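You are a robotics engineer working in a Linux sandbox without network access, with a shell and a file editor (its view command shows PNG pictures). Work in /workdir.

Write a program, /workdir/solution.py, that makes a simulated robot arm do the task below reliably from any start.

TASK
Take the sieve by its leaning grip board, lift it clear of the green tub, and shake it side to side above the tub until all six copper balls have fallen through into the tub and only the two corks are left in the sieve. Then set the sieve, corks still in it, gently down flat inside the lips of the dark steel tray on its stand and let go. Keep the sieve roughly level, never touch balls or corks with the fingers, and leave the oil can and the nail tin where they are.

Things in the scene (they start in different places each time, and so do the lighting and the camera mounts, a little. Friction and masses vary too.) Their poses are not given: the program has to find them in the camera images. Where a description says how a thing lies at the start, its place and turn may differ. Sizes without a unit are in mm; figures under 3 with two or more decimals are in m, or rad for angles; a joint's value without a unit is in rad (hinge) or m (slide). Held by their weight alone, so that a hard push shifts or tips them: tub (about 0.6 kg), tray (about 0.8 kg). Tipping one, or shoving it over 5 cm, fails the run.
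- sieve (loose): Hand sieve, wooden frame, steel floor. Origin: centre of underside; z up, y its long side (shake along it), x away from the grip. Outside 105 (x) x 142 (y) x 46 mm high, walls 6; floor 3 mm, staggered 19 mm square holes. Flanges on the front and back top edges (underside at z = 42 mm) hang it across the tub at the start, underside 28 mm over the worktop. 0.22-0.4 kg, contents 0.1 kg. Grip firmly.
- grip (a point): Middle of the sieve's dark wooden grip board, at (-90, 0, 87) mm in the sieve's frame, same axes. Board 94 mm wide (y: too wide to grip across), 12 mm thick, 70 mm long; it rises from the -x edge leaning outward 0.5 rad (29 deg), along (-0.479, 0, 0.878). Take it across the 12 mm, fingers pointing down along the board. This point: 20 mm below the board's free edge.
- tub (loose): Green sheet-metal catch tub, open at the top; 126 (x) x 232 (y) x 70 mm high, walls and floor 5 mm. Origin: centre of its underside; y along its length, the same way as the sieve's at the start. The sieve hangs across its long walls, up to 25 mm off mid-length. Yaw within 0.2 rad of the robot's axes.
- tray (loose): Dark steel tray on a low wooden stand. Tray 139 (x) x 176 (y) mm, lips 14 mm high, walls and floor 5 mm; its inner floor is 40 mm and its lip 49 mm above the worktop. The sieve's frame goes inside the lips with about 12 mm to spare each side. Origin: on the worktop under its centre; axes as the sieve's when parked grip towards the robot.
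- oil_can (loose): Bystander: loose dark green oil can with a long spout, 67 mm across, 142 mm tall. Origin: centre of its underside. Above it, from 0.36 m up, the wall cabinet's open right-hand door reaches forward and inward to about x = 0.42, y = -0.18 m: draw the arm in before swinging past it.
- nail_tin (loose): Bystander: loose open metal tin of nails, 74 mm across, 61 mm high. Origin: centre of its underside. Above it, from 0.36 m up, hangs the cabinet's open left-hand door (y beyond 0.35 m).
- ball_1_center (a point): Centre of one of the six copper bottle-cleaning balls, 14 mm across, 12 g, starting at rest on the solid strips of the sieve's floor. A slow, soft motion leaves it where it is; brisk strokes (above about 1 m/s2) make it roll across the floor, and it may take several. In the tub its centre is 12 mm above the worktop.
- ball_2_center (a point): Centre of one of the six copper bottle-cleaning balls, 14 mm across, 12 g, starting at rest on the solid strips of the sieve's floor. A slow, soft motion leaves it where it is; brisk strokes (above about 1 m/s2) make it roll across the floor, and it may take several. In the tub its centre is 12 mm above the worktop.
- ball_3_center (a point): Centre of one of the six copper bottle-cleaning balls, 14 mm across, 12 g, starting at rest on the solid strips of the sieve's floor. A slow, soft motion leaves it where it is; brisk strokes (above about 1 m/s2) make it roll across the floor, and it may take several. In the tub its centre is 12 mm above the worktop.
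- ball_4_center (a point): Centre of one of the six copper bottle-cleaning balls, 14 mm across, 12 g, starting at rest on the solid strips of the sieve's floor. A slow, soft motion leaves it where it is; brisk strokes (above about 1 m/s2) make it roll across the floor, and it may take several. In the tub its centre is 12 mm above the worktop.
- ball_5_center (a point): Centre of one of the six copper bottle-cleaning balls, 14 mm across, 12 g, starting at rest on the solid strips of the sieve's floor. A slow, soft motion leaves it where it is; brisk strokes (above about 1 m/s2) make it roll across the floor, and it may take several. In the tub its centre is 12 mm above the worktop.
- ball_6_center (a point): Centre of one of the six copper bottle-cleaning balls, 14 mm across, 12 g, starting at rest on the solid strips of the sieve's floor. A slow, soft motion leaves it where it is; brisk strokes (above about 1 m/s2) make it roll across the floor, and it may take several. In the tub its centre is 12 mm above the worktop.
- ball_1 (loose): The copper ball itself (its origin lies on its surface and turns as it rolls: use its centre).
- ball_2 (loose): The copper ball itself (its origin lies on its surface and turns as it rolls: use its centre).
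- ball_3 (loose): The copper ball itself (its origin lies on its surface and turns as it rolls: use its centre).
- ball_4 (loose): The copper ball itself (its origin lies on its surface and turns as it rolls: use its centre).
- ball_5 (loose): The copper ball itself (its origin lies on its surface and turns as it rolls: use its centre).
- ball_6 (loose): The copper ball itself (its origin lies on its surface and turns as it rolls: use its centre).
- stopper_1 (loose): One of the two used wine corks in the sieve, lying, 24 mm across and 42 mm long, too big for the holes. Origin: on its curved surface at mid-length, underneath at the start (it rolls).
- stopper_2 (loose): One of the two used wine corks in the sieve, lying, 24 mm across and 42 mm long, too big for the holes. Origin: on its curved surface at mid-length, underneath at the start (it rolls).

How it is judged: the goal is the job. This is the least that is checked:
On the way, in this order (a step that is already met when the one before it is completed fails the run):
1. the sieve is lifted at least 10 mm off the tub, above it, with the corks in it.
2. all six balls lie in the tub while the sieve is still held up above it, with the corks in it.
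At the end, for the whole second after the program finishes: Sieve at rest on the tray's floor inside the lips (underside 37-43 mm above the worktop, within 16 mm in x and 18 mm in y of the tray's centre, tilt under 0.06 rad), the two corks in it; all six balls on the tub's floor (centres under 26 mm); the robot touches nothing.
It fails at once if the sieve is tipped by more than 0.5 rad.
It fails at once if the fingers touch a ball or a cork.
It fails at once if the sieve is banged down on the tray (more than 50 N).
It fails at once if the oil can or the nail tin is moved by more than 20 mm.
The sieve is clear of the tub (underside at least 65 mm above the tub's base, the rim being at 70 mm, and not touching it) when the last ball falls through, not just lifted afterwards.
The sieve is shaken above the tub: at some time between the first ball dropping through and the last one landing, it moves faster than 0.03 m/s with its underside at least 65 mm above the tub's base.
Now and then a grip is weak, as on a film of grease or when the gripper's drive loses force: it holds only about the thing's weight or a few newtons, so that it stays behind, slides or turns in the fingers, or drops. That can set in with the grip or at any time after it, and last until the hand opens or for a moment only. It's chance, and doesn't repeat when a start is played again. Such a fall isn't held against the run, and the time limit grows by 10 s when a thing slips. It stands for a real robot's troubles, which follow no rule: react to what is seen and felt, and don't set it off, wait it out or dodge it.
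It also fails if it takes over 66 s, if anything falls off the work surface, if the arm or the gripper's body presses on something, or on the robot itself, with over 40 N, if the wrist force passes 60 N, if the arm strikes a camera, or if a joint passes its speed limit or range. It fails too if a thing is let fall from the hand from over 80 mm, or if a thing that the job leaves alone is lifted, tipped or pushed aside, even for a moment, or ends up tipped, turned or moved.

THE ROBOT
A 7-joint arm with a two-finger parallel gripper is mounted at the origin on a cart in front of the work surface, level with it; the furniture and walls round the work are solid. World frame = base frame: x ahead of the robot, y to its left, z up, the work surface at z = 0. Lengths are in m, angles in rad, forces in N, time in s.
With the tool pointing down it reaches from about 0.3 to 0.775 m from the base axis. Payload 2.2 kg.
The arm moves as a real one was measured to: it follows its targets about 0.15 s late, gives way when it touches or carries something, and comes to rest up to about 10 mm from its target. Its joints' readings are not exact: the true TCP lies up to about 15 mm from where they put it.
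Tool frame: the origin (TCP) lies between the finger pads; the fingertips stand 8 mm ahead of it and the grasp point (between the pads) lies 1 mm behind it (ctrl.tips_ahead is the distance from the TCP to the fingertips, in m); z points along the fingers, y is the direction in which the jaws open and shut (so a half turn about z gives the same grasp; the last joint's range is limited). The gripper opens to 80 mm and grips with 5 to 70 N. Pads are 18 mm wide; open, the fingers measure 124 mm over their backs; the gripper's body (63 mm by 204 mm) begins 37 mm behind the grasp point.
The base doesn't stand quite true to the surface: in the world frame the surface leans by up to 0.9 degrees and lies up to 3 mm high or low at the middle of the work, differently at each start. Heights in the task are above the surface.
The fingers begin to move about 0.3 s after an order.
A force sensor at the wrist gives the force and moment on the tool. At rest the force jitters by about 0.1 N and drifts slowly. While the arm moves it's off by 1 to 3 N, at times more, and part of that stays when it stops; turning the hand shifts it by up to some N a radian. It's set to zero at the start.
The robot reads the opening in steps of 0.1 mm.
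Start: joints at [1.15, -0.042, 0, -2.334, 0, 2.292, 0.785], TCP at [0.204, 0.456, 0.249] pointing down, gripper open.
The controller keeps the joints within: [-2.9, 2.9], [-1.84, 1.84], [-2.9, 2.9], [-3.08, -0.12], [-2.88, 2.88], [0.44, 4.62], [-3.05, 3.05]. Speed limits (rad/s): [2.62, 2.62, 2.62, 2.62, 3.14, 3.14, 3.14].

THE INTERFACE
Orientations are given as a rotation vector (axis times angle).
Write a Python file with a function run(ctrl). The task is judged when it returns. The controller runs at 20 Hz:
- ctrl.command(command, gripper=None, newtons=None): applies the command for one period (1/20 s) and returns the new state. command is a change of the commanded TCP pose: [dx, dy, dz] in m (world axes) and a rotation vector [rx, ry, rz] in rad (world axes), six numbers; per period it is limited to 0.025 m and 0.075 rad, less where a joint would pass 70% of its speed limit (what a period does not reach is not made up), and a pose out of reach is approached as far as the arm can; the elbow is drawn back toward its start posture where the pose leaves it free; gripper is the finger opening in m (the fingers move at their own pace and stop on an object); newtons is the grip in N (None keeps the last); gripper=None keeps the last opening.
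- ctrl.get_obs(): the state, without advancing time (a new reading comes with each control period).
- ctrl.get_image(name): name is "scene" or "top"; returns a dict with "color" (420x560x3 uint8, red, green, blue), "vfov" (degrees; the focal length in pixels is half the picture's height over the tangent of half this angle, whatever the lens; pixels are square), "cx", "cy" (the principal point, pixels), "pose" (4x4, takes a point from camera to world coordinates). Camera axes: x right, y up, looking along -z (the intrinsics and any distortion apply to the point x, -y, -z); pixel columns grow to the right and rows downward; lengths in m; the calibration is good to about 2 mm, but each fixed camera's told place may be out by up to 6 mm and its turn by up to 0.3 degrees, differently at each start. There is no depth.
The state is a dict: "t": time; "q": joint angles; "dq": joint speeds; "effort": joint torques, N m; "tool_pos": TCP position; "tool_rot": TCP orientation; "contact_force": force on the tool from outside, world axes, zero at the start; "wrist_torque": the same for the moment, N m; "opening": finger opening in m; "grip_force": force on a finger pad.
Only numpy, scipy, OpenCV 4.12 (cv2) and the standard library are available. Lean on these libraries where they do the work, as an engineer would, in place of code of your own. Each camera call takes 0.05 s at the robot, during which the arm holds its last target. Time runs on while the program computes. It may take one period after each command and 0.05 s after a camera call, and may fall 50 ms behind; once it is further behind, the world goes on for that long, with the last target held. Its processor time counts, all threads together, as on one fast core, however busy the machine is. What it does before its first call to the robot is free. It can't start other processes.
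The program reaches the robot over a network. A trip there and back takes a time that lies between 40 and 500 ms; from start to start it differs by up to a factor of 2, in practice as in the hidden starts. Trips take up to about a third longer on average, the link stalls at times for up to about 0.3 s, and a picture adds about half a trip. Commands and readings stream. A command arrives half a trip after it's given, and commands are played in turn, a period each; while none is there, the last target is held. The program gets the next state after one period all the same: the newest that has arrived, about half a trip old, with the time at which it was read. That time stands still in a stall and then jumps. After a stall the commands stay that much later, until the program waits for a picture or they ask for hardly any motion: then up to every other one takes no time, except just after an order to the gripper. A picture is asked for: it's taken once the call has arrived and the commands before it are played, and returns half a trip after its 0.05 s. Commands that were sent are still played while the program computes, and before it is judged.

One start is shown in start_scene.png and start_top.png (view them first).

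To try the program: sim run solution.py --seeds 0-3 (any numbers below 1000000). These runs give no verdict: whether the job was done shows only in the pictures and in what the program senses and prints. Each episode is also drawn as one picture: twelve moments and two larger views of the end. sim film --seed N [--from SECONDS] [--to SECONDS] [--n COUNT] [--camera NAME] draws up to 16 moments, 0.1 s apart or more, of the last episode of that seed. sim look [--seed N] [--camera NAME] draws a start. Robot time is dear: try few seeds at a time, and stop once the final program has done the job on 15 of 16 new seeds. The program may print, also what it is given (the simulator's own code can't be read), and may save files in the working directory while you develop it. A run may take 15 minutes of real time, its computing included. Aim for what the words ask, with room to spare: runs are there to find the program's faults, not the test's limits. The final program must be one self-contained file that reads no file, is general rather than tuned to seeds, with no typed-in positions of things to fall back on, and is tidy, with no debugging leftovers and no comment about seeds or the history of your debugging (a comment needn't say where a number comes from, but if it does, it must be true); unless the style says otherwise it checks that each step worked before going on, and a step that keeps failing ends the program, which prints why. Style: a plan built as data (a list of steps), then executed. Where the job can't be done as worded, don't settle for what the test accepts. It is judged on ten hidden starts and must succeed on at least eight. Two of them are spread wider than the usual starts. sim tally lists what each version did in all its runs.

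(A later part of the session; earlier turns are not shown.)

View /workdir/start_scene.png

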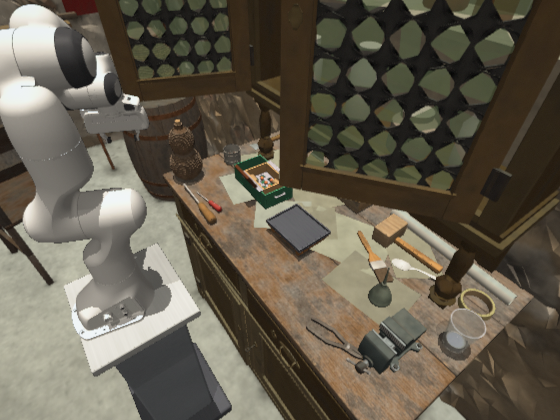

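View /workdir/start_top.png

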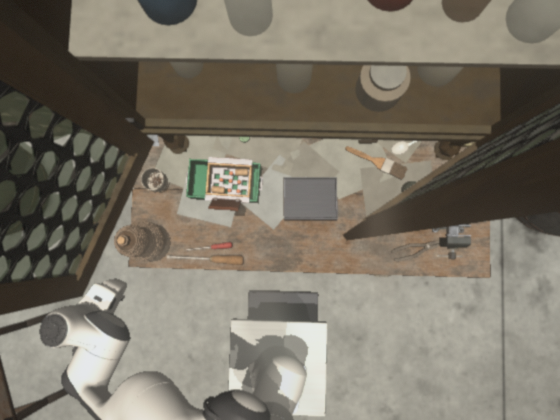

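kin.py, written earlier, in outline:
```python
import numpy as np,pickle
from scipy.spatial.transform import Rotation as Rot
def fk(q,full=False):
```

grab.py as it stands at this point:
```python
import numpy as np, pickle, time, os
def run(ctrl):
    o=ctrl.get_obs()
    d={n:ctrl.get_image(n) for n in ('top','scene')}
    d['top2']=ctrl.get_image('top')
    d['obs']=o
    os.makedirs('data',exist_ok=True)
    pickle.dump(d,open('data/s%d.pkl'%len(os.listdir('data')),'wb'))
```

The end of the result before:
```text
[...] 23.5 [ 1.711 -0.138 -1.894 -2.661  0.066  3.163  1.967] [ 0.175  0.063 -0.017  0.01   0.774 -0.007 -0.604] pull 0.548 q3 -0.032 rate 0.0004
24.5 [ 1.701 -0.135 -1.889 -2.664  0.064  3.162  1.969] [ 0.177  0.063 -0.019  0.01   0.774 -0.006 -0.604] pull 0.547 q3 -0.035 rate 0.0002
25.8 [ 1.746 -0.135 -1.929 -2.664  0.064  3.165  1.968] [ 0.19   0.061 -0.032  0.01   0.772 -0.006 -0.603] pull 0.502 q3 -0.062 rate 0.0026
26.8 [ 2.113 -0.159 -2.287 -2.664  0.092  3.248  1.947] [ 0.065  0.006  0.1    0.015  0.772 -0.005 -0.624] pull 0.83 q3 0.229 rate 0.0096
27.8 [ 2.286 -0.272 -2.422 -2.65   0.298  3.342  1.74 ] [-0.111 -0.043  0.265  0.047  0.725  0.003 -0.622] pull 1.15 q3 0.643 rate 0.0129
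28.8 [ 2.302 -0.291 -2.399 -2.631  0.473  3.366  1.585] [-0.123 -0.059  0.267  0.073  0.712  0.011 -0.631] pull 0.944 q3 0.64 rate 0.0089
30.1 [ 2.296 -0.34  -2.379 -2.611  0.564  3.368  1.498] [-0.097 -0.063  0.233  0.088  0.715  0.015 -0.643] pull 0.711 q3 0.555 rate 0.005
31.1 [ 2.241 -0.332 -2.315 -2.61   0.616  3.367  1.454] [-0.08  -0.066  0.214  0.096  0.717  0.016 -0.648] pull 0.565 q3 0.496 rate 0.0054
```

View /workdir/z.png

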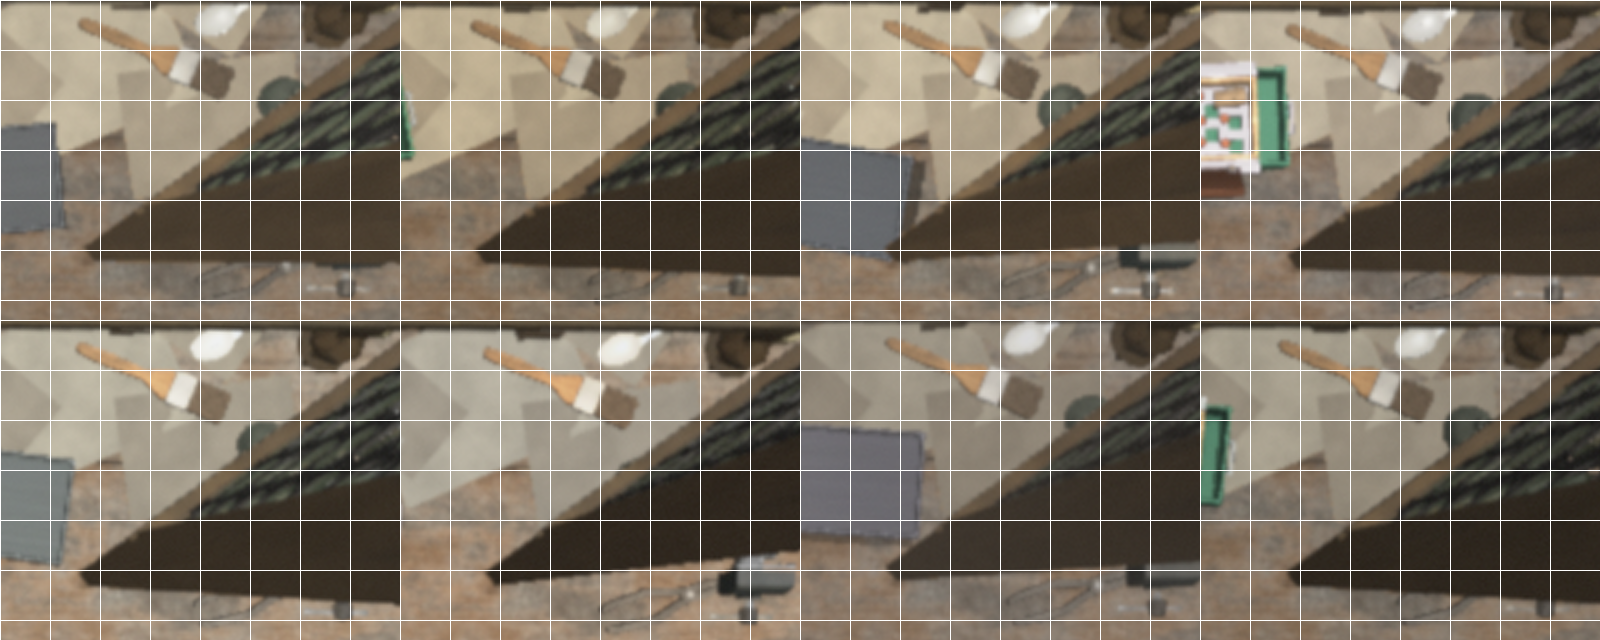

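```bash
cd /workdir; cat > fitk.py <<'E'
from kin import *
from scipy.optimize import least_squares
np.set_printoptions(precision=3,suppress=True,linewidth=220)
segs=[]
for S in (0,3):
    log,pics=pickle.load(open('exp%d.pkl'%S,'rb'))
    d=[np.r_[b['cp']-a['cp'],(Rot.from_rotvec(b['cR'])*Rot.from_rotvec(a['cR']).inv()).as_rotvec()] for a,b in zip(log,log[1:])]
    segs.append((log,d))
def roll(w):
    r=[]
    for log,d in segs:
        q=Q0.copy();Q=[]
        for x in d: q,_=step(q,x,w[7],1,2,w[:7]);Q.append(q)
        for i in [30,45,60,88,120,135,160,212,250,290,380,450,520,len(Q)-1]: r.append(Q[min(i-5,len(Q)-1)]-log[i]['q'] if i<len(Q) else np.zeros(7))
    return np.array(r)
w0=np.array([0,0,.03,0,.03,0,.004,.01])
print(roll(w0))
s=least_squares(lambda w:roll(w).ravel(),w0+1e-4,bounds=(0,.3),loss='soft_l1',f_scale=.05,max_nfev=15,x_scale=.01)
print(s.x.round(4));print(roll(s.x))
E
OMP_NUM_THREADS=1 python3 fitk.py
```

```text
[[-0.052 -0.053  0.049 -0.042 -0.014  0.044  0.094]
 [-0.059  0.025  0.058  0.001 -0.001  0.053  0.041]
 [-0.178  0.04   0.165  0.033 -0.016  0.049  0.098]
 [-0.123  0.01   0.055  0.032 -0.343  0.013 -0.101]
 [-0.057 -0.043  0.028  0.032 -0.107  0.029 -0.283]
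 [-0.053 -0.045  0.03   0.031 -0.072  0.029 -0.311]
 [-0.044 -0.048  0.033  0.025 -0.04   0.017 -0.34 ]
 [-0.027 -0.009  0.022  0.019  0.034 -0.013 -0.442]
 [-0.078 -0.069  0.064  0.046  0.046 -0.017 -0.402]
 [-0.079 -0.057  0.06   0.041  0.024 -0.014 -0.389]
 [-0.053 -0.025  0.053  0.028  0.002  0.016 -0.389]
 [-0.043 -0.027 -0.001 -0.014 -0.004  0.021 -0.406]
 [-0.071 -0.076  0.065  0.038 -0.015  0.012 -0.349]
 [-0.009  0.019 -0.02   0.001 -0.13  -0.024 -0.274]
 [-0.037 -0.044  0.04  -0.036 -0.009  0.041  0.07 ]
 [-0.026 -0.035  0.016 -0.027 -0.007  0.036  0.023]
 [-0.004  0.063  0.017  0.026  0.073  0.054 -0.004]
 [ 0.007  0.006  0.007  0.004  0.044  0.021 -0.018]
 [ 0.006 -0.029  0.011  0.019  0.064  0.037 -0.065]
 [-0.005 -0.036  0.022  0.022  0.067  0.038 -0.071]
 [-0.013 -0.039  0.026  0.016  0.067  0.033 -0.08 ]
 [-0.037  0.024  0.037  0.004 -0.008 -0.011  0.018]
 [-0.005  0.028  0.015 -0.005  0.038  0.024 -0.004]
 [ 0.037  0.027  0.037 -0.008  0.056  0.022  0.018]
 [-0.019 -0.009  0.041  0.007  0.056  0.014 -0.045]
 [-0.051 -0.018  0.048  0.013  0.05   0.007 -0.07 ]
 [-0.002 -0.059  0.014  0.027  0.075  0.022 -0.079]
 [-0.174  0.058  0.178 -0.02   0.065 -0.06  -0.028]]
[0.    0.1   0.066 0.3   0.152 0.    0.012 0.   ]
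[[-0.07  -0.053  0.07  -0.043  0.006  0.045  0.08 ]
 [-0.08   0.023  0.084  0.001  0.028  0.054  0.021]
 [-0.23   0.029  0.232  0.028  0.061  0.056  0.042]
 [-0.095 -0.052  0.083  0.028 -0.025  0.025 -0.053]
 [-0.049 -0.058  0.044  0.038  0.027  0.029 -0.102]
 [-0.049 -0.058  0.043  0.038  0.024  0.029 -0.1  ]
 [-0.045 -0.058  0.044  0.031  0.02   0.017 -0.1  ]
 [-0.04  -0.019  0.038  0.025  0.059 -0.013 -0.173]
 [-0.098 -0.068  0.079  0.051  0.024 -0.016 -0.097]
 [-0.102 -0.052  0.075  0.046 -0.018 -0.013 -0.069]
 [-0.077 -0.018  0.067  0.032 -0.049  0.018 -0.062]
 [-0.066 -0.021  0.013 -0.009 -0.053  0.023 -0.08 ]
 [-0.085 -0.077  0.063  0.043 -0.094  0.012  0.004]
 [-0.023  0.013 -0.006  0.007 -0.12  -0.023  0.007]
 [-0.047 -0.045  0.053 -0.036  0.003  0.041  0.062]
 [-0.039 -0.036  0.033 -0.027  0.013  0.036  0.009]
 [-0.016  0.065  0.042  0.027  0.116  0.053 -0.033]
 [-0.021  0.003  0.009 -0.007 -0.092  0.025  0.086]
 [ 0.014 -0.024 -0.006  0.009 -0.003  0.038 -0.011]
 [ 0.007 -0.026 -0.01   0.006 -0.049  0.038  0.028]
 [ 0.007 -0.024 -0.025 -0.008 -0.113  0.032  0.077]
 [-0.121  0.005  0.077 -0.011 -0.249 -0.003  0.203]
 [-0.032  0.023  0.032 -0.01  -0.027  0.026  0.043]
 [ 0.024  0.025  0.047 -0.011  0.031  0.024  0.034]
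 [-0.019 -0.011  0.041  0.005  0.039  0.016 -0.036]
 [-0.041 -0.021  0.038  0.011  0.03   0.01  -0.058]
 [ 0.    -0.063  0.017  0.028  0.084  0.026 -0.092]
 [-0.235  0.047  0.178 -0.055 -0.268 -0.043  0.239]]
```

```bash
cd /workdir; cat > p0_head.py <<'E'
"""Sift the copper balls into the tub, then park the sieve on its tray.

The job is the list PLAN at the end of this file. Each step checks its own result; a step that
fails names the step to go back to, and one that keeps failing ends the program with the reason.
Poses are 4x4 matrices, lengths are in m, angles in rad.
"""
from collections import Counter, namedtuple

import cv2
import numpy as np
from scipy.ndimage import gaussian_filter1d, map_coordinates, maximum_filter1d
from scipy.spatial.transform import Rotation

cv2.setNumThreads(1)
inv = np.linalg.inv


# ---------------------------------------------------------------- poses

def pose(position=(0, 0, 0), rotvec=(0, 0, 0)):
    T = np.eye(4)
    T[:3, :3] = Rotation.from_rotvec(rotvec).as_matrix()
    T[:3, 3] = position
    return T


def upright(x, y, z, yaw):
    return pose((x, y, z), (0, 0, yaw))


def yaw_of(T):
    return np.arctan2(T[1, 0], T[0, 0])


def tilt_of(T):
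    return np.arccos(np.clip(T[2, 2], -1, 1))


def apply(T, points):
    return points @ T[:3, :3].T + T[:3, 3]


def twist(A, B):
    """The shift and the turn, in world axes, that take pose A to pose B."""
    return np.r_[B[:3, 3] - A[:3, 3], Rotation.from_matrix(B[:3, :3] @ A[:3, :3].T).as_rotvec()]


def displaced(T, change):
    """Pose T after a shift and a turn about its own origin, both in world axes."""
    moved = pose(T[:3, 3] + change[:3], change[3:])
    moved[:3, :3] = moved[:3, :3] @ T[:3, :3]
    return moved


def raised(T, height):
    return pose((0, 0, height)) @ T


E
cat > p1_models.py <<'E'
# ---------------------------------------------------------------- shapes of the things

TUB_RIM = 0.070
TRAY_FLOOR, TRAY_LIP = 0.040, 0.049
SIEVE_TOP, SIEVE_HANGS_AT = 0.046, 0.028
BOARD_THICKNESS = 0.012
# In the sieve's frame: the grip point, with z up along the board, and the tool holding it there.
BOARD = pose((-0.090, 0, 0.087), (0, -0.5, 0))
TOOL_ON_BOARD = np.array([[0, 1, 0, 0], [1, 0, 0, 0], [0, 0, -1, -0.005], [0, 0, 0, 1]])
GRIP = BOARD @ TOOL_ON_BOARD
HOLES = np.array([(x, y) for xs, ys in (((-0.031, 0, 0.031), (0.0155, -0.0465)),
                                        ((-0.0155, 0.0155), (0.0465, -0.0155)))
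                  for x in xs for y in ys])
# Lower edges of the open cabinet doors: free corner, hinge.
DOORS = (((0.425, -0.166), (0.68, -0.50)), ((0.33, 0.48), (0.68, 0.33)))
DOOR_BOTTOM = 0.36

# Points along a thing's edges, the direction to the side that is higher in the named colour
# feature, and whether the line is a narrow ridge of that feature rather than a step in it.
Edges = namedtuple('Edges', 'points inward feature ridge')
Box = namedtuple('Box', 'pose half')


def edge(a, b, inward, feature, ridge=False, frame=np.eye(4)):
    count = max(2, round(np.linalg.norm(np.subtract(b, a)) / 0.007))
    points = np.linspace(a, b, 2 * count + 1)[1::2]
    return Edges(apply(frame, points), np.tile(frame[:3, :3] @ inward, (count, 1)),
                 np.full(count, feature), np.full(count, ridge))


def join(*parts):
    return Edges(*map(np.concatenate, zip(*parts)))


def placed(edges, T):
    return edges._replace(points=apply(T, edges.points), inward=edges.inward @ T[:3, :3].T)


def rectangle(x, y, z, feature, ridge=False):
    return join(*(edge((s * x, -y, z), (s * x, y, z), (-s, 0, 0), feature, ridge) for s in (-1, 1)),
                *(edge((-x, s * y, z), (x, s * y, z), (0, -s, 0), feature, ridge) for s in (-1, 1)))


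def boxes_at(T, boxes):
    return [Box(T @ box.pose, box.half) for box in boxes]


def walls(x, y, height, half_thickness):
    z = height / 2
    return ([Box(pose((s * x, 0, z)), (half_thickness, y, z)) for s in (-1, 1)]
            + [Box(pose((0, s * y, z)), (x, half_thickness, z)) for s in (-1, 1)])


def door_box(corner, hinge):
    along = np.subtract(hinge, corner)
    middle = np.add(hinge, corner) / 2
    return Box(upright(*middle, DOOR_BOTTOM + 0.49, np.arctan2(along[1], along[0])),
               (np.linalg.norm(along) / 2 + 0.012, 0.025, 0.5))


GREEN, GREY, WHITE, PALE_WOOD, DARK_WOOD, WARM, HAND = range(7)

TUB_EDGES = rectangle(0.063, 0.116, TUB_RIM, GREEN)
TRAY_EDGES = rectangle(0.0695, 0.088, TRAY_LIP, GREY)
SIEVE_EDGES = join(
    rectangle(0.0495, 0.068, SIEVE_TOP, PALE_WOOD, ridge=True),
    edge((0.0705, -0.071, 0.045), (0.0705, 0.071, 0.045), (-1, 0, 0), WHITE),
    edge((0.0525, -0.071, 0.046), (0.0525, 0.071, 0.046), (1, 0, 0), WHITE),
    *(edge((s * 0.055, t * 0.071, 0.045), (s * 0.069, t * 0.071, 0.045), (0, -t, 0), WHITE)
      for s in (-1, 1) for t in (-1, 1)),
    edge((-0.05, -0.071, 0), (0.05, -0.071, 0), (0, 0, 1), WARM),
    edge((-0.006, -0.047, 0.02), (-0.006, 0.047, 0.02), (1, 0, 0), DARK_WOOD, frame=BOARD),
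    *(edge((0, s * 0.047, -0.025), (0, s * 0.047, 0.02), (0, -s, 0), DARK_WOOD, frame=BOARD)
      for s in (-1, 1)))

TUB_BOXES = walls(0.0605, 0.1135, TUB_RIM - 0.001, 0.002)
SIEVE_BOXES = walls(0.0495, 0.068, SIEVE_TOP - 0.001, 0.002) + [
    Box(BOARD @ pose((0, 0, -0.015)), (0.005, 0.045, 0.034)),
    Box(pose((0, 0, 0.043)), (0.069, 0.069, 0.0005))]
HAND_BOXES = [Box(pose((0, 0, -0.072)), (0.034, 0.108, 0.040)),
              Box(pose((0, 0, -0.200)), (0.060, 0.060, 0.100)),
              Box(pose((0, 0, -0.015)), (0.013, 0.030, 0.025))]
DOOR_BOXES = [door_box(*door) for door in DOORS]

# Looks from above, for the coarse search: feature, weight, and x and y ranges of a patch.
TUB_LOOK = ((GREEN, -1, (-0.080, 0.080), (-0.133, 0.133)), (GREEN, 2, (-0.063, 0.063), (-0.116, 0.116)))
TRAY_LOOK = ((GREY, -1, (-0.085, 0.085), (-0.104, 0.104)), (GREY, 2, (-0.069, 0.069), (-0.088, 0.088)))
SIEVE_LOOK = (
    *((PALE_WOOD, weight, (s * 0.0495 - w, s * 0.0495 + w), (-0.07, 0.07))
      for s in (-1, 1) for weight, w in ((3, 0.004), (-1, 0.012))),
    *((PALE_WOOD, weight, (-0.05, 0.05), (s * 0.068 - w, s * 0.068 + w))
      for s in (-1, 1) for weight, w in ((3, 0.004), (-1, 0.012))),
    (WHITE, 1, (0.054, 0.070), (-0.07, 0.07)), (WHITE, -1, (0.072, 0.088), (-0.07, 0.07)),
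    (DARK_WOOD, 0.5, (-0.100, -0.068), (-0.045, 0.045)))


E
cat > p2_vision.py <<'E'
# ---------------------------------------------------------------- vision

class View:
    """One picture with its calibration and its colour features, each spanning about 0 to 1."""

    def __init__(self, image, shift=(0, 0, 0)):
        self.rgb = image['color'].astype(np.float32)
        self.pose = pose(shift) @ image['pose']
        self.eye = self.pose[:3, 3]
        self.focal = len(self.rgb) / 2 / np.tan(np.radians(image['vfov']) / 2)
        self.centre = np.array([image['cx'], image['cy']])
        r, g, b = cv2.split(self.rgb)
        total = r + g + b + 30
        green = np.clip((g - r) / total / 0.09, 0, 1)
        grey = np.clip(1.2 - (r - b) / total / 0.06, 0, 1) * (1 - green) * np.clip((560 - total) / 60, 0, 1)
        self.features = np.stack([green, grey, b / 110, (2 * r - b) / 170,
                                  np.clip((r - g) / total / 0.12, 0, 1.3), (r - b) / 80, np.zeros_like(r)])

    def project(self, points):
        local = (points - self.eye) @ self.pose[:3, :3]
        return self.centre + self.focal * local[..., :2] * (-1, 1) / local[..., 2:]

    def sample(self, feature, pixels):
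        layer = np.broadcast_to(feature, pixels.shape[:-1])
        return map_coordinates(self.features, (layer, pixels[..., 1], pixels[..., 0]), order=1, mode='nearest')

    def rectified(self, layer, T, xs, ys):
        """A layer of the picture resampled on a grid in the x-y plane of pose T."""
        grid = np.stack(np.meshgrid(xs, ys, [0.0], indexing='ij'), -1)[:, :, 0]
        pixels = self.project(apply(T, grid)).astype(np.float32)
        return cv2.remap(layer, pixels, None, cv2.INTER_LINEAR)

    def sees(self, points, boxes):
        """Which of the points have a line of sight that passes none of the boxes."""
        clear = np.ones(len(points), bool)
        for box in boxes:
            back = inv(box.pose)
            start = apply(back, points)
            ray = apply(back, self.eye) - start + 1e-12
            low, high = (-np.array(box.half) - start) / ray, (np.array(box.half) - start) / ray
            enter, leave = np.minimum(low, high).max(1), np.maximum(low, high).min(1)
            clear &= (enter > leave) | (leave < 0.002)
        return clear


def coarse_search(view, look, height, yaws):
    """The level pose, anywhere on the bench, at which a look matches the overhead view best."""
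    cell = 0.004
    xs, ys = np.arange(0.30, 0.80, cell), np.arange(-0.45, 0.55, cell)
    layers = {f: view.rectified(view.features[f], pose((0, 0, height)), xs, ys) for f, *_ in look}
    gx, gy = np.mgrid[-37:38, -37:38] * cell
    best = (-np.inf, None)
    for yaw in yaws:
        x, y = np.cos(yaw) * gx + np.sin(yaw) * gy, np.cos(yaw) * gy - np.sin(yaw) * gx
        kernels = {f: np.zeros(gx.shape, np.float32) for f in layers}
        for f, weight, (x0, x1), (y0, y1) in look:
            inside = np.minimum(np.minimum(x - x0, x1 - x), np.minimum(y - y0, y1 - y))
            kernels[f] += weight * np.clip(inside / cell + 0.5, 0, 1)
        score = sum(cv2.filter2D(layers[f], -1, kernels[f]) for f in layers)
        i, j = np.unravel_index(score.argmax(), score.shape)
        if score[i, j] > best[0]:
            best = (score[i, j], (xs[i], ys[j], yaw))
    return best[1]


def visible_edges(edges, T, view, boxes):
    """The edge points in sight, in the world, and their unit normals in the picture."""
    world = placed(edges, T)
    pixels = view.project(world.points)
    along = np.gradient(pixels, axis=0)
    along = np.where((np.linalg.norm(np.diff(world.points, axis=0, append=9), axis=1) < 0.0095)[:, None],
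                     np.diff(pixels, axis=0, append=0), np.diff(pixels, axis=0, prepend=0))
    normals = along[:, ::-1] * (1, -1) / (np.linalg.norm(along, axis=1, keepdims=True) + 1e-9)
    facing = np.sum(normals * (view.project(world.points + 0.001 * world.inward) - pixels), axis=1)
    keep = view.sees(world.points, boxes) & (np.abs(facing) > 0.04)
    return Edges(*(part[keep] for part in world)), (normals * np.sign(facing)[:, None])[keep]


def edge_strength(view, edges, pixels, normals):
    """How much the picture looks like each edge at the pixels (..., points, 2)."""
    ridge = edges.ridge[:, None]
    reach = normals * np.where(ridge, 1.8, 0.9)
    inner, outer = view.sample(edges.feature, pixels + reach), view.sample(edges.feature, pixels - reach)
    return np.where(edges.ridge, view.sample(edges.feature, pixels) - (inner + outer) / 2, inner - outer)


def search_near(edges, T, views, sigma, boxes, rounds=4, count=400):
    """Cross-entropy search round pose T for the pose whose edges match the pictures best."""
    rng = np.random.default_rng(0)
    seen = [(view, *visible_edges(edges, T, view, boxes)) for view in views]
    mean, spread = np.zeros(6), np.diag(np.square(sigma))
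    for _ in range(rounds):
        trials = np.vstack([mean, rng.multivariate_normal(mean, spread, count)])
        turns = Rotation.from_rotvec(trials[:, 3:]).as_matrix()
        score = -0.5 * np.square(trials / sigma).sum(1)
        for view, world, normals in seen:
            some = Edges(*(part[::2] for part in world))
            points = (some.points - T[:3, 3]) @ turns.transpose(0, 2, 1) + T[:3, 3] + trials[:, None, :3]
            score += 3 * np.clip(edge_strength(view, some, view.project(points), normals[::2]), -0.1, 0.6).sum(1)
        elite = trials[np.argsort(-score)[:count // 25]]
        mean, spread = elite[0], 0.8 * np.cov(elite.T) + 0.05 * spread
    return displaced(T, mean)


def fit(edges, prior, views, sigma, boxes=(), own_boxes=(), start=None):
    """Robust least-squares fit of a thing's edges to the pictures.

    sigma is the uncertainty of the prior pose. Returns the pose, and the share of the edge
    points in sight that were found within a pixel of where that pose puts them.
    """
    sigma = np.asarray(sigma)
    T = search_near(edges, prior, views, sigma, [*boxes, *boxes_at(prior, own_boxes)]) if start is None else start
    for reach in (3, 2.5, 2, 1.5, 1.5):
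        offsets = np.arange(-reach, reach + 0.1, 0.25)
        rows, errors, weights = [], [], []
        for view in views:
            world, normals = visible_edges(edges, T, view, [*boxes, *boxes_at(T, own_boxes)])
            pixels = view.project(world.points)
            strength = edge_strength(view, world, pixels + offsets[:, None, None] * normals, normals)
            peak = strength.max(0)
            near_peak = np.clip(strength - 0.8 * peak, 0, None) + 1e-9
            errors.append(offsets @ near_peak / near_peak.sum(0))
            weights.append(np.clip((peak - 0.08) / 0.25, 0, 1))
            slope = np.stack([np.sum(normals * (view.project(world.points + 1e-4 * axis) - pixels), 1) / 1e-4
                              for axis in np.eye(3)], 1)
            rows.append(np.c_[slope, np.cross(world.points - T[:3, 3], slope)])
        rows, errors, weights = map(np.concatenate, (rows, errors, weights))
        root = np.sqrt(weights / (1 + (errors / (0.35 * reach)) ** 2)) / 0.8
        change = np.linalg.lstsq(np.vstack([rows * root[:, None], np.diag(1 / sigma)]),
                                 np.r_[errors * root, twist(T, prior) / sigma], rcond=None)[0]
        T = displaced(T, change)
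    found = (np.abs(errors) < 1) & (weights > 0.3)
    return T, found.sum() / max(len(found), 20)


ON_BENCH = (0.005, 0.005, 1e-4, 1e-4, 1e-4, 0.04)
SHIFT_ONLY = (0.010, 0.010, 0.010, 1e-4, 1e-4, 1e-4)


def find_level(top, look, edges, base, height, boxes, own_boxes=()):
    """Find a thing that stands level with its origin at height base."""
    x, y, yaw = coarse_search(top, look, base + height, np.arange(-0.48, 0.5, 0.06))
    return fit(edges, upright(x, y, base, yaw), [top], ON_BENCH, boxes, own_boxes)


E
cat > devv.py <<'E'
exec(open('p0_head.py').read()+open('p1_models.py').read()+open('p2_vision.py').read())
import pickle,time
np.set_printoptions(precision=3,suppress=True,linewidth=220)
def draw(view,items,c,w=(60,45),k=4):
    u,v=view.project(np.array(c)).astype(int);o=np.array([u-w[0],v-w[1]])
    im=cv2.resize(view.rgb[o[1]:v+w[1],o[0]:u+w[0],::-1].astype(np.uint8),None,fx=k,fy=k,interpolation=cv2.INTER_CUBIC)
    for e,T,b in items:
        wd,n=visible_edges(e,T,view,b)
        for p in view.project(wd.points): cv2.circle(im,tuple(np.round((p-o+.5)*k-.5).astype(int)),1,(255,0,255),-1)
    return im
if __name__=='__main__':
  A=[];B=[]
  for i in range(16):
    d=pickle.load(open('data/s%d.pkl'%i,'rb'));t0=time.time();top=View(d['top']);sc=View(d['scene'])
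    sv,q1=find_level(top,SIEVE_LOOK,SIEVE_EDGES,SIEVE_HANGS_AT,SIEVE_TOP,DOOR_BOXES,SIEVE_BOXES)
    bx=DOOR_BOXES+boxes_at(sv,SIEVE_BOXES)
    tub,q2=find_level(top,TUB_LOOK,TUB_EDGES,0,TUB_RIM,bx)
    tr,q3=find_level(top,TRAY_LOOK,TRAY_EDGES,0,TRAY_LIP,bx)
    bx=bx+boxes_at(tub,TUB_BOXES)
    E=join(placed(SIEVE_EDGES,sv),placed(TRAY_EDGES,tr))
    S,q4=fit(E,np.eye(4),[sc],SHIFT_ONLY,bx);sc=View(d['scene'],-S[:3,3])
    s6,q5=fit(SIEVE_EDGES,sv,[top,sc],[.01,.01,.01,.1,.1,.1],DOOR_BOXES+boxes_at(tub,TUB_BOXES),SIEVE_BOXES)
    print(i,tub[:2,3],'%.2f'%yaw_of(tub),'rel',(inv(tub)@sv)[:2,3],'%.3f'%(yaw_of(sv)-yaw_of(tub)),'tray',tr[:2,3],'%.2f'%yaw_of(tr),'shift',S[:3,3],'6d',twist(sv,s6),np.round([q1,q2,q3,q4,q5],2),round(time.time()-t0,2))
    it=[(SIEVE_EDGES,sv,bx),(TUB_EDGES,tub,bx),(TRAY_EDGES,tr,bx)];c=(tub[:3,3]+tr[:3,3])/2+[0,0,.05]
    A.append(draw(top,it,c,(85,38),4));B.append(draw(sc,it,c,(85,58),4))
  cv2.imwrite('z.png',np.vstack([np.hstack(L[i:i+3]) for i in (0,9) for L in (A,B)]))
E
OMP_NUM_THREADS=1 python3 devv.py
```

View /workdir/z.png

```text
0 [0.577 0.18 ] -0.20 rel [0.003 0.018] 0.002 tray [ 0.523 -0.092] 0.09 shift [-0.017 -0.018  0.022] 6d [-0.002  0.     0.001  0.01   0.048  0.003] [0.9  0.7  1.   0.91 0.97] 0.31
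1 [0.589 0.006] 0.18 rel [-0.001  0.012] 0.004 tray [0.548 0.251] -0.03 shift [ 0.004 -0.01   0.001] 6d [-0.001 -0.     0.001 -0.007  0.026  0.006] [0.76 0.67 1.   0.77 0.83] 0.29
2 [0.611 0.19 ] -0.16 rel [0.002 0.005] -0.007 tray [ 0.506 -0.142] -0.18 shift [-0.021 -0.015  0.018] 6d [-0.001  0.001 -0.001  0.014  0.041  0.007] [0.85 0.69 1.   0.9  0.95] 0.27
3 [ 0.604 -0.092] 0.04 rel [ 0.    -0.005] 0.001 tray [0.589 0.157] -0.13 shift [-0.007 -0.     0.003] 6d [-0.    -0.     0.001 -0.008  0.003  0.001] [0.98 0.69 1.   0.76 0.96] 0.29
4 [0.56  0.264] -0.17 rel [0.    0.023] -0.006 tray [ 0.516 -0.104] -0.13 shift [-0.005 -0.008  0.008] 6d [-0.002  0.001 -0.001 -0.001  0.035  0.01 ] [0.86 0.61 1.   0.92 0.98] 0.3
5 [0.515 0.031] -0.09 rel [0.003 0.008] 0.004 tray [0.555 0.286] -0.20 shift [-0.003 -0.004  0.003] 6d [-0.001  0.    -0.     0.004  0.026  0.003] [0.94 0.71 0.94 0.83 0.98] 0.3
6 [0.557 0.081] -0.05 rel [-0.    -0.022] -0.001 tray [ 0.548 -0.163] -0.07 shift [-0.008 -0.007  0.017] 6d [-0.002 -0.001  0.    -0.012  0.038 -0.   ] [0.99 0.7  1.   0.86 0.98] 0.28
7 [ 0.593 -0.017] -0.11 rel [ 0.002 -0.01 ] 0.001 tray [0.535 0.281] 0.13 shift [-0.007 -0.003  0.004] 6d [-0.001  0.001 -0.     0.012  0.013 -0.001] [0.88 0.69 0.94 0.82 0.95] 0.29
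8 [0.548 0.224] 0.12 rel [ 0.002 -0.012] -0.005 tray [ 0.49  -0.051] -0.05 shift [-0.    -0.009  0.006] 6d [-0.001 -0.    -0.    -0.012  0.016  0.006] [0.86 0.7  0.99 0.95 0.89] 0.28
9 [ 0.609 -0.111] 0.11 rel [ 0.002 -0.001] -0.002 tray [0.529 0.255] 0.17 shift [-0.012 -0.     0.003] 6d [-0.001 -0.     0.001 -0.003  0.015  0.   ] [0.96 0.69 1.   0.75 0.93] 0.28
10 [0.501 0.135] -0.14 rel [0.003 0.017] -0.003 tray [ 0.497 -0.122] 0.13 shift [-0.007 -0.013  0.019] 6d [-0.002 -0.001  0.002 -0.     0.046  0.004] [0.9  0.7  1.   0.92 0.97] 0.28
11 [0.562 0.159] -0.19 rel [ 0.002 -0.005] 0.002 tray [ 0.446 -0.136] -0.14 shift [-0.006 -0.011  0.004] 6d [-0.001 -0.    -0.001 -0.006  0.036  0.003] [0.92 0.7  1.   0.97 0.98] 0.28
12 [ 0.549 -0.033] -0.13 rel [ 0.003 -0.025] -0.005 tray [0.549 0.296] -0.16 shift [ 0.002 -0.004 -0.004] 6d [-0.    -0.001  0.001 -0.01   0.004  0.002] [0.99 0.69 1.   0.6  0.99] 0.29
13 [ 0.592 -0.073] -0.10 rel [ 0.004 -0.01 ] -0.001 tray [0.605 0.186] -0.20 shift [-0.008 -0.004  0.003] 6d [-0.001  0.     0.001  0.     0.024  0.001] [1.   0.7  1.   0.81 0.99] 0.29
14 [0.579 0.01 ] -0.18 rel [0.004 0.006] 0.002 tray [0.588 0.281] -0.09 shift [0.001 0.    0.001] 6d [-0.    -0.     0.    -0.006  0.012 -0.001] [0.89 0.66 1.   0.85 0.94] 0.29
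15 [0.593 0.182] -0.18 rel [0.003 0.016] -0.001 tray [ 0.514 -0.11 ] -0.06 shift [-0.009 -0.019  0.012] 6d [-0.001  0.     0.001  0.022  0.038  0.004] [0.86 0.7  1.   0.72 0.92] 0.28
```

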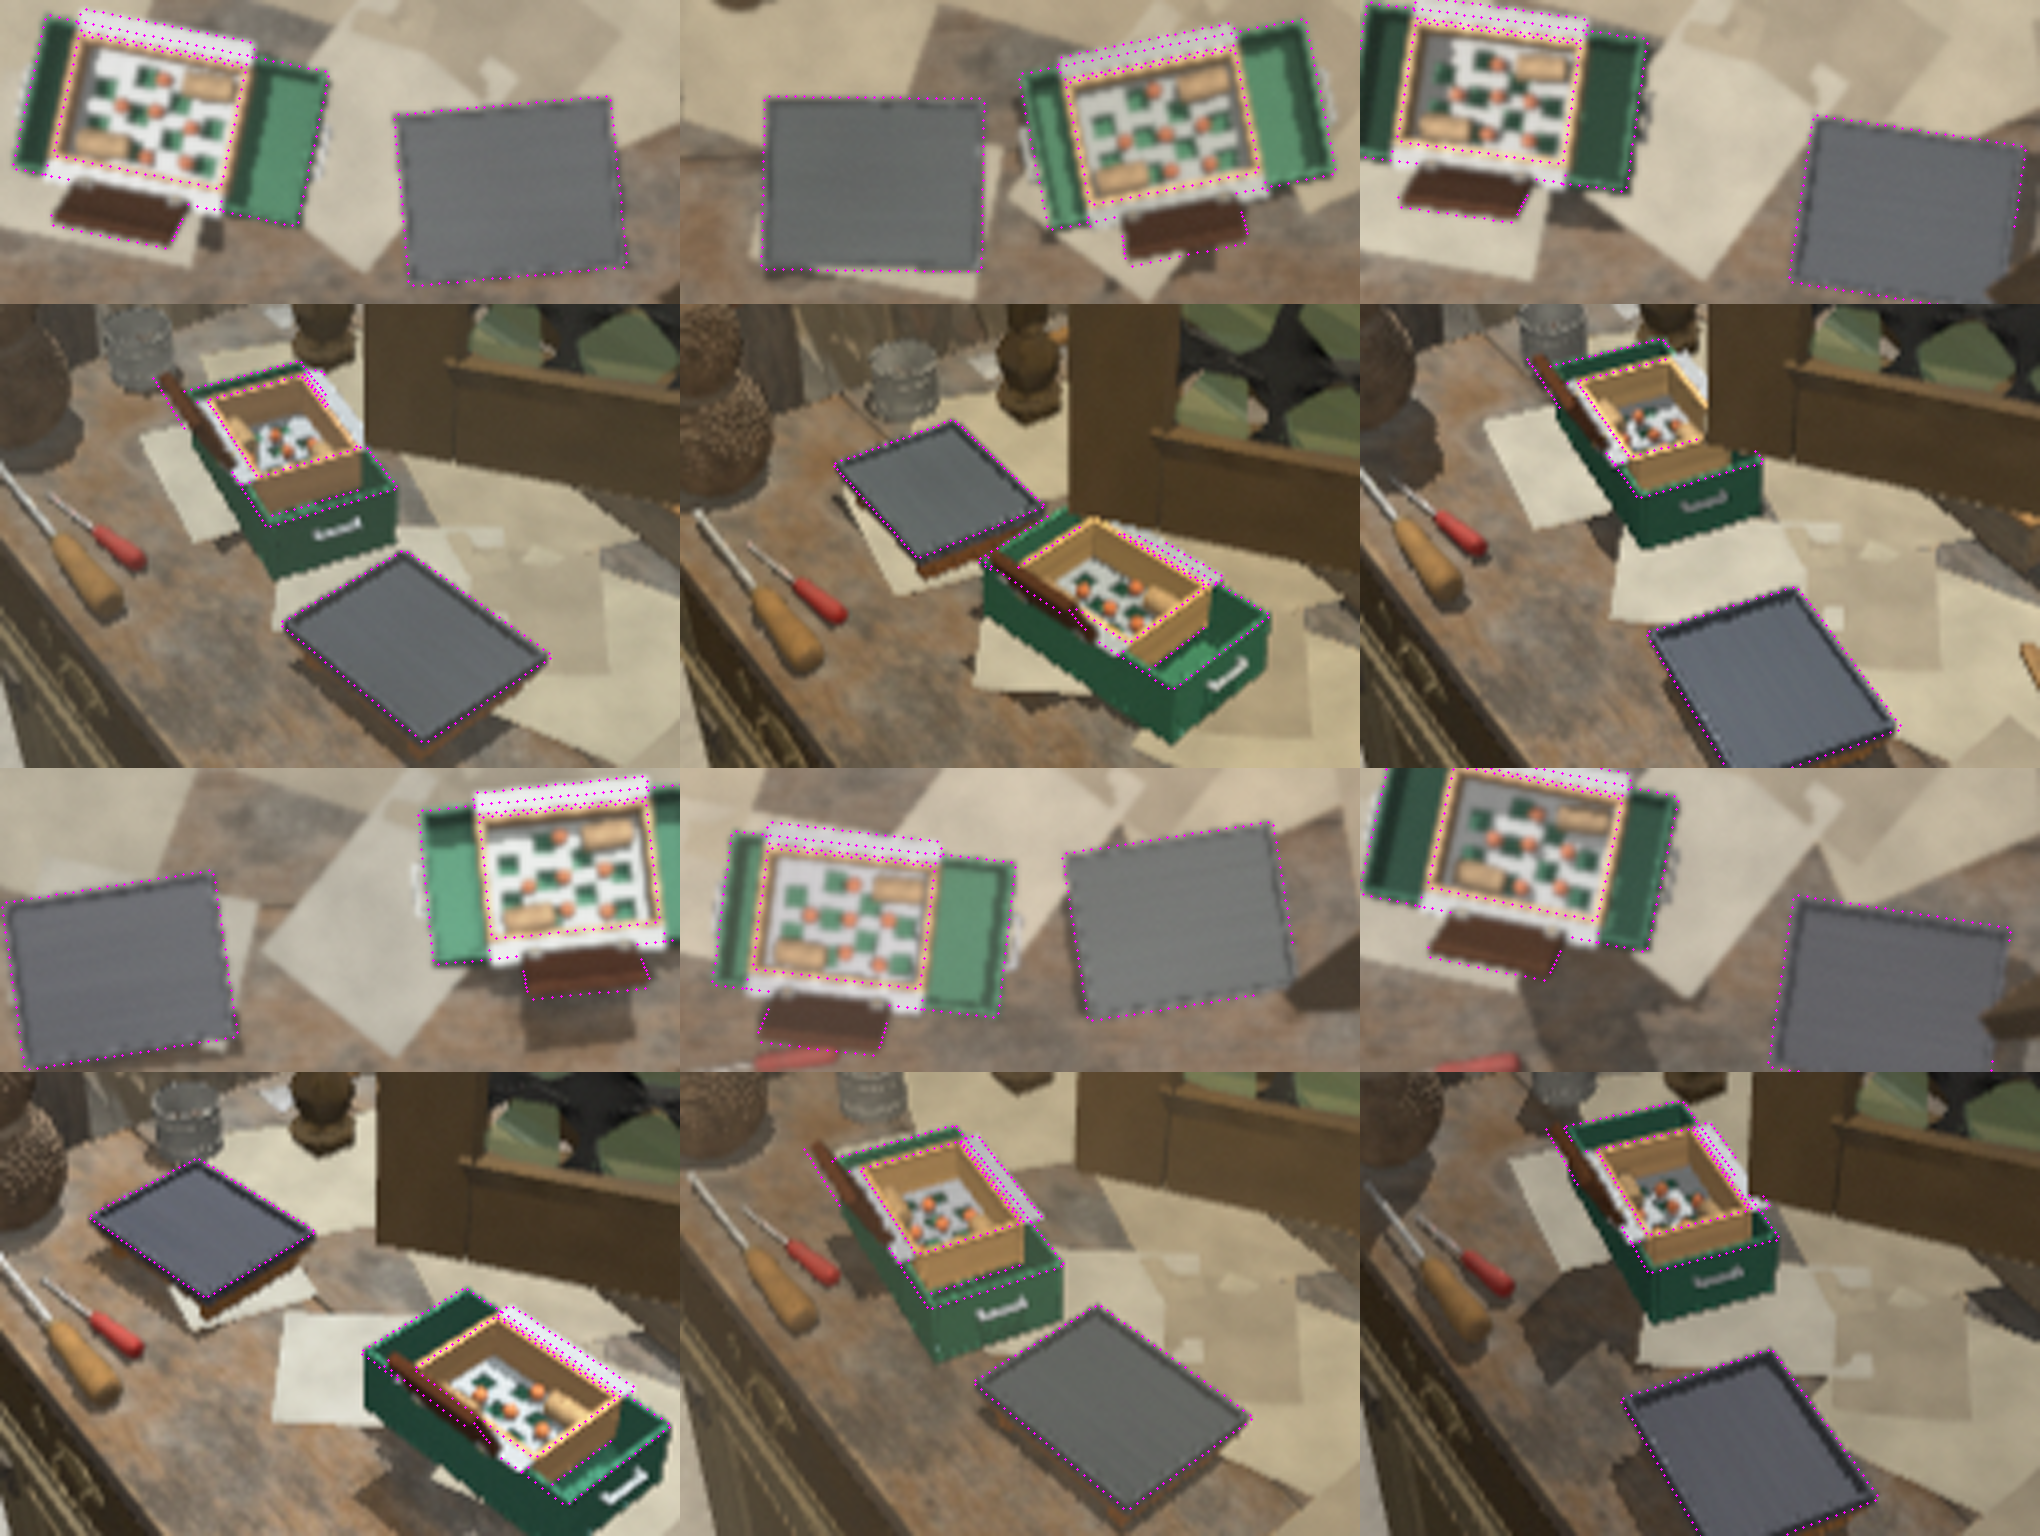

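```bash
cd /workdir; sed -i 's/^TRAY_EDGES = .*/TRAY_EDGES = rectangle(0.0695, 0.088, TRAY_LIP - 0.007, GREY)/' p1_models.py
cat > devr.py <<'E'
from devv import *
d=np.linalg.norm(np.diff(SIEVE_EDGES.points,axis=0),axis=1);gid=np.r_[0,np.cumsum((d>.0095)|(abs(np.diff(SIEVE_EDGES.inward,axis=0)).sum(1)>0))]
res={};tw=[]
for i in range(16):
    d=pickle.load(open('data/s%d.pkl'%i,'rb'));top=View(d['top']);sc=View(d['scene'])
    sv,q1=find_level(top,SIEVE_LOOK,SIEVE_EDGES,SIEVE_HANGS_AT,SIEVE_TOP,DOOR_BOXES,SIEVE_BOXES)
    bx=DOOR_BOXES+boxes_at(sv,SIEVE_BOXES)
    tub,q2=find_level(top,TUB_LOOK,TUB_EDGES,0,TUB_RIM,bx);bx=bx+boxes_at(tub,TUB_BOXES)
    S,q4=fit(placed(SIEVE_EDGES,sv),np.eye(4),[sc],SHIFT_ONLY,bx);sc=View(d['scene'],-S[:3,3])
    s6,q5=fit(SIEVE_EDGES,sv,[top,sc],[.01,.01,.01,.1,.1,.1],DOOR_BOXES+boxes_at(tub,TUB_BOXES),SIEVE_BOXES)
    tw.append(np.r_[S[:3,3],twist(sv,s6),(inv(tub)@sv)[0,3],q1,q4,q5])
    for n,v in (('top',top),('sc',sc)):
      for g in np.unique(gid):
        e=Edges(*(p[gid==g] for p in SIEVE_EDGES));w,nn=visible_edges(e,sv,v,bx)
        if len(nn)<2: continue
        off=np.arange(-2.5,2.51,.05);s=edge_strength(v,w,v.project(w.points)+off[:,None,None]*nn,nn).mean(1);k=np.clip(s-.8*s.max(),0,None)+1e-9
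        res.setdefault((n,g),[]).append((off@k/k.sum(),s.max()))
for (n,g),r in sorted(res.items()): print(n,g,SIEVE_EDGES.points[gid==g].mean(0),SIEVE_EDGES.inward[gid==g][0],len(r),np.mean(r,0),np.std(r,0))
print(np.mean(tw,0),np.std(tw,0),sep='\n')
E
OMP_NUM_THREADS=1 python3 devr.py
```

```text
sc 0 [-0.049  0.     0.046] [1. 0. 0.] 16 [-0.033  0.558] [0.229 0.108]
sc 1 [0.049 0.    0.046] [-1.  0.  0.] 15 [0.122 0.614] [0.198 0.059]
sc 2 [ 0.    -0.068  0.046] [0. 1. 0.] 16 [-0.086  0.597] [0.143 0.101]
sc 3 [0.    0.068 0.046] [ 0. -1.  0.] 16 [-0.028  0.858] [0.121 0.164]
sc 4 [0.07  0.    0.045] [-1.  0.  0.] 15 [-0.149  0.605] [0.242 0.138]
sc 5 [0.053 0.    0.046] [1. 0. 0.] 15 [-0.566  0.82 ] [0.218 0.113]
sc 6 [-0.062 -0.071  0.045] [0. 1. 0.] 16 [-0.07   1.099] [0.144 0.152]
sc 8 [ 0.062 -0.071  0.045] [0. 1. 0.] 14 [0.226 0.715] [0.628 0.168]
sc 9 [0.062 0.071 0.045] [ 0. -1.  0.] 12 [-0.394  0.688] [0.269 0.285]
sc 10 [ 0.    -0.071  0.   ] [0. 0. 1.] 9 [0.102 0.793] [0.096 0.12 ]
sc 11 [-0.105  0.     0.102] [0.878 0.    0.479] 16 [-0.113  0.956] [0.69  0.176]
sc 12 [-0.089 -0.047  0.085] [0. 1. 0.] 4 [-1.053  0.604] [0.287 0.087]
top 0 [-0.049  0.     0.046] [1. 0. 0.] 16 [0.112 0.312] [0.078 0.071]
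top 1 [0.049 0.    0.046] [-1.  0.  0.] 16 [0.139 0.386] [0.069 0.057]
top 2 [ 0.    -0.068  0.046] [0. 1. 0.] 16 [-0.131  0.625] [0.106 0.08 ]
top 3 [0.    0.068 0.046] [ 0. -1.  0.] 16 [-0.055  0.66 ] [0.094 0.097]
top 4 [0.07  0.    0.045] [-1.  0.  0.] 16 [-0.109  0.523] [0.081 0.107]
top 5 [0.053 0.    0.046] [1. 0. 0.] 16 [-0.717  0.582] [0.306 0.079]
top 6 [-0.062 -0.071  0.045] [0. 1. 0.] 16 [-0.221  0.82 ] [0.14  0.109]
top 7 [-0.062  0.071  0.045] [ 0. -1.  0.] 16 [-0.082  0.812] [0.121 0.122]
top 8 [ 0.062 -0.071  0.045] [0. 1. 0.] 16 [-0.147  0.667] [0.179 0.106]
top 9 [0.062 0.071 0.045] [ 0. -1.  0.] 16 [-0.1   0.62] [0.155 0.145]
top 10 [ 0.    -0.071  0.   ] [0. 0. 1.] 2 [0.771 0.572] [0.021 0.107]
top 11 [-0.105  0.     0.102] [0.878 0.    0.479] 16 [1.016 0.514] [0.37  0.144]
top 12 [-0.089 -0.047  0.085] [0. 1. 0.] 16 [0.442 0.527] [0.237 0.154]
top 13 [-0.089  0.047  0.085] [ 0. -1.  0.] 10 [0.54  0.483] [0.462 0.15 ]
[ 0.001  0.002 -0.002 -0.001  0.    -0.     0.005  0.014  0.003  0.002  0.909  0.947  0.95 ]
[0.005 0.004 0.003 0.    0.    0.001 0.009 0.007 0.002 0.001 0.064 0.045 0.037]
```

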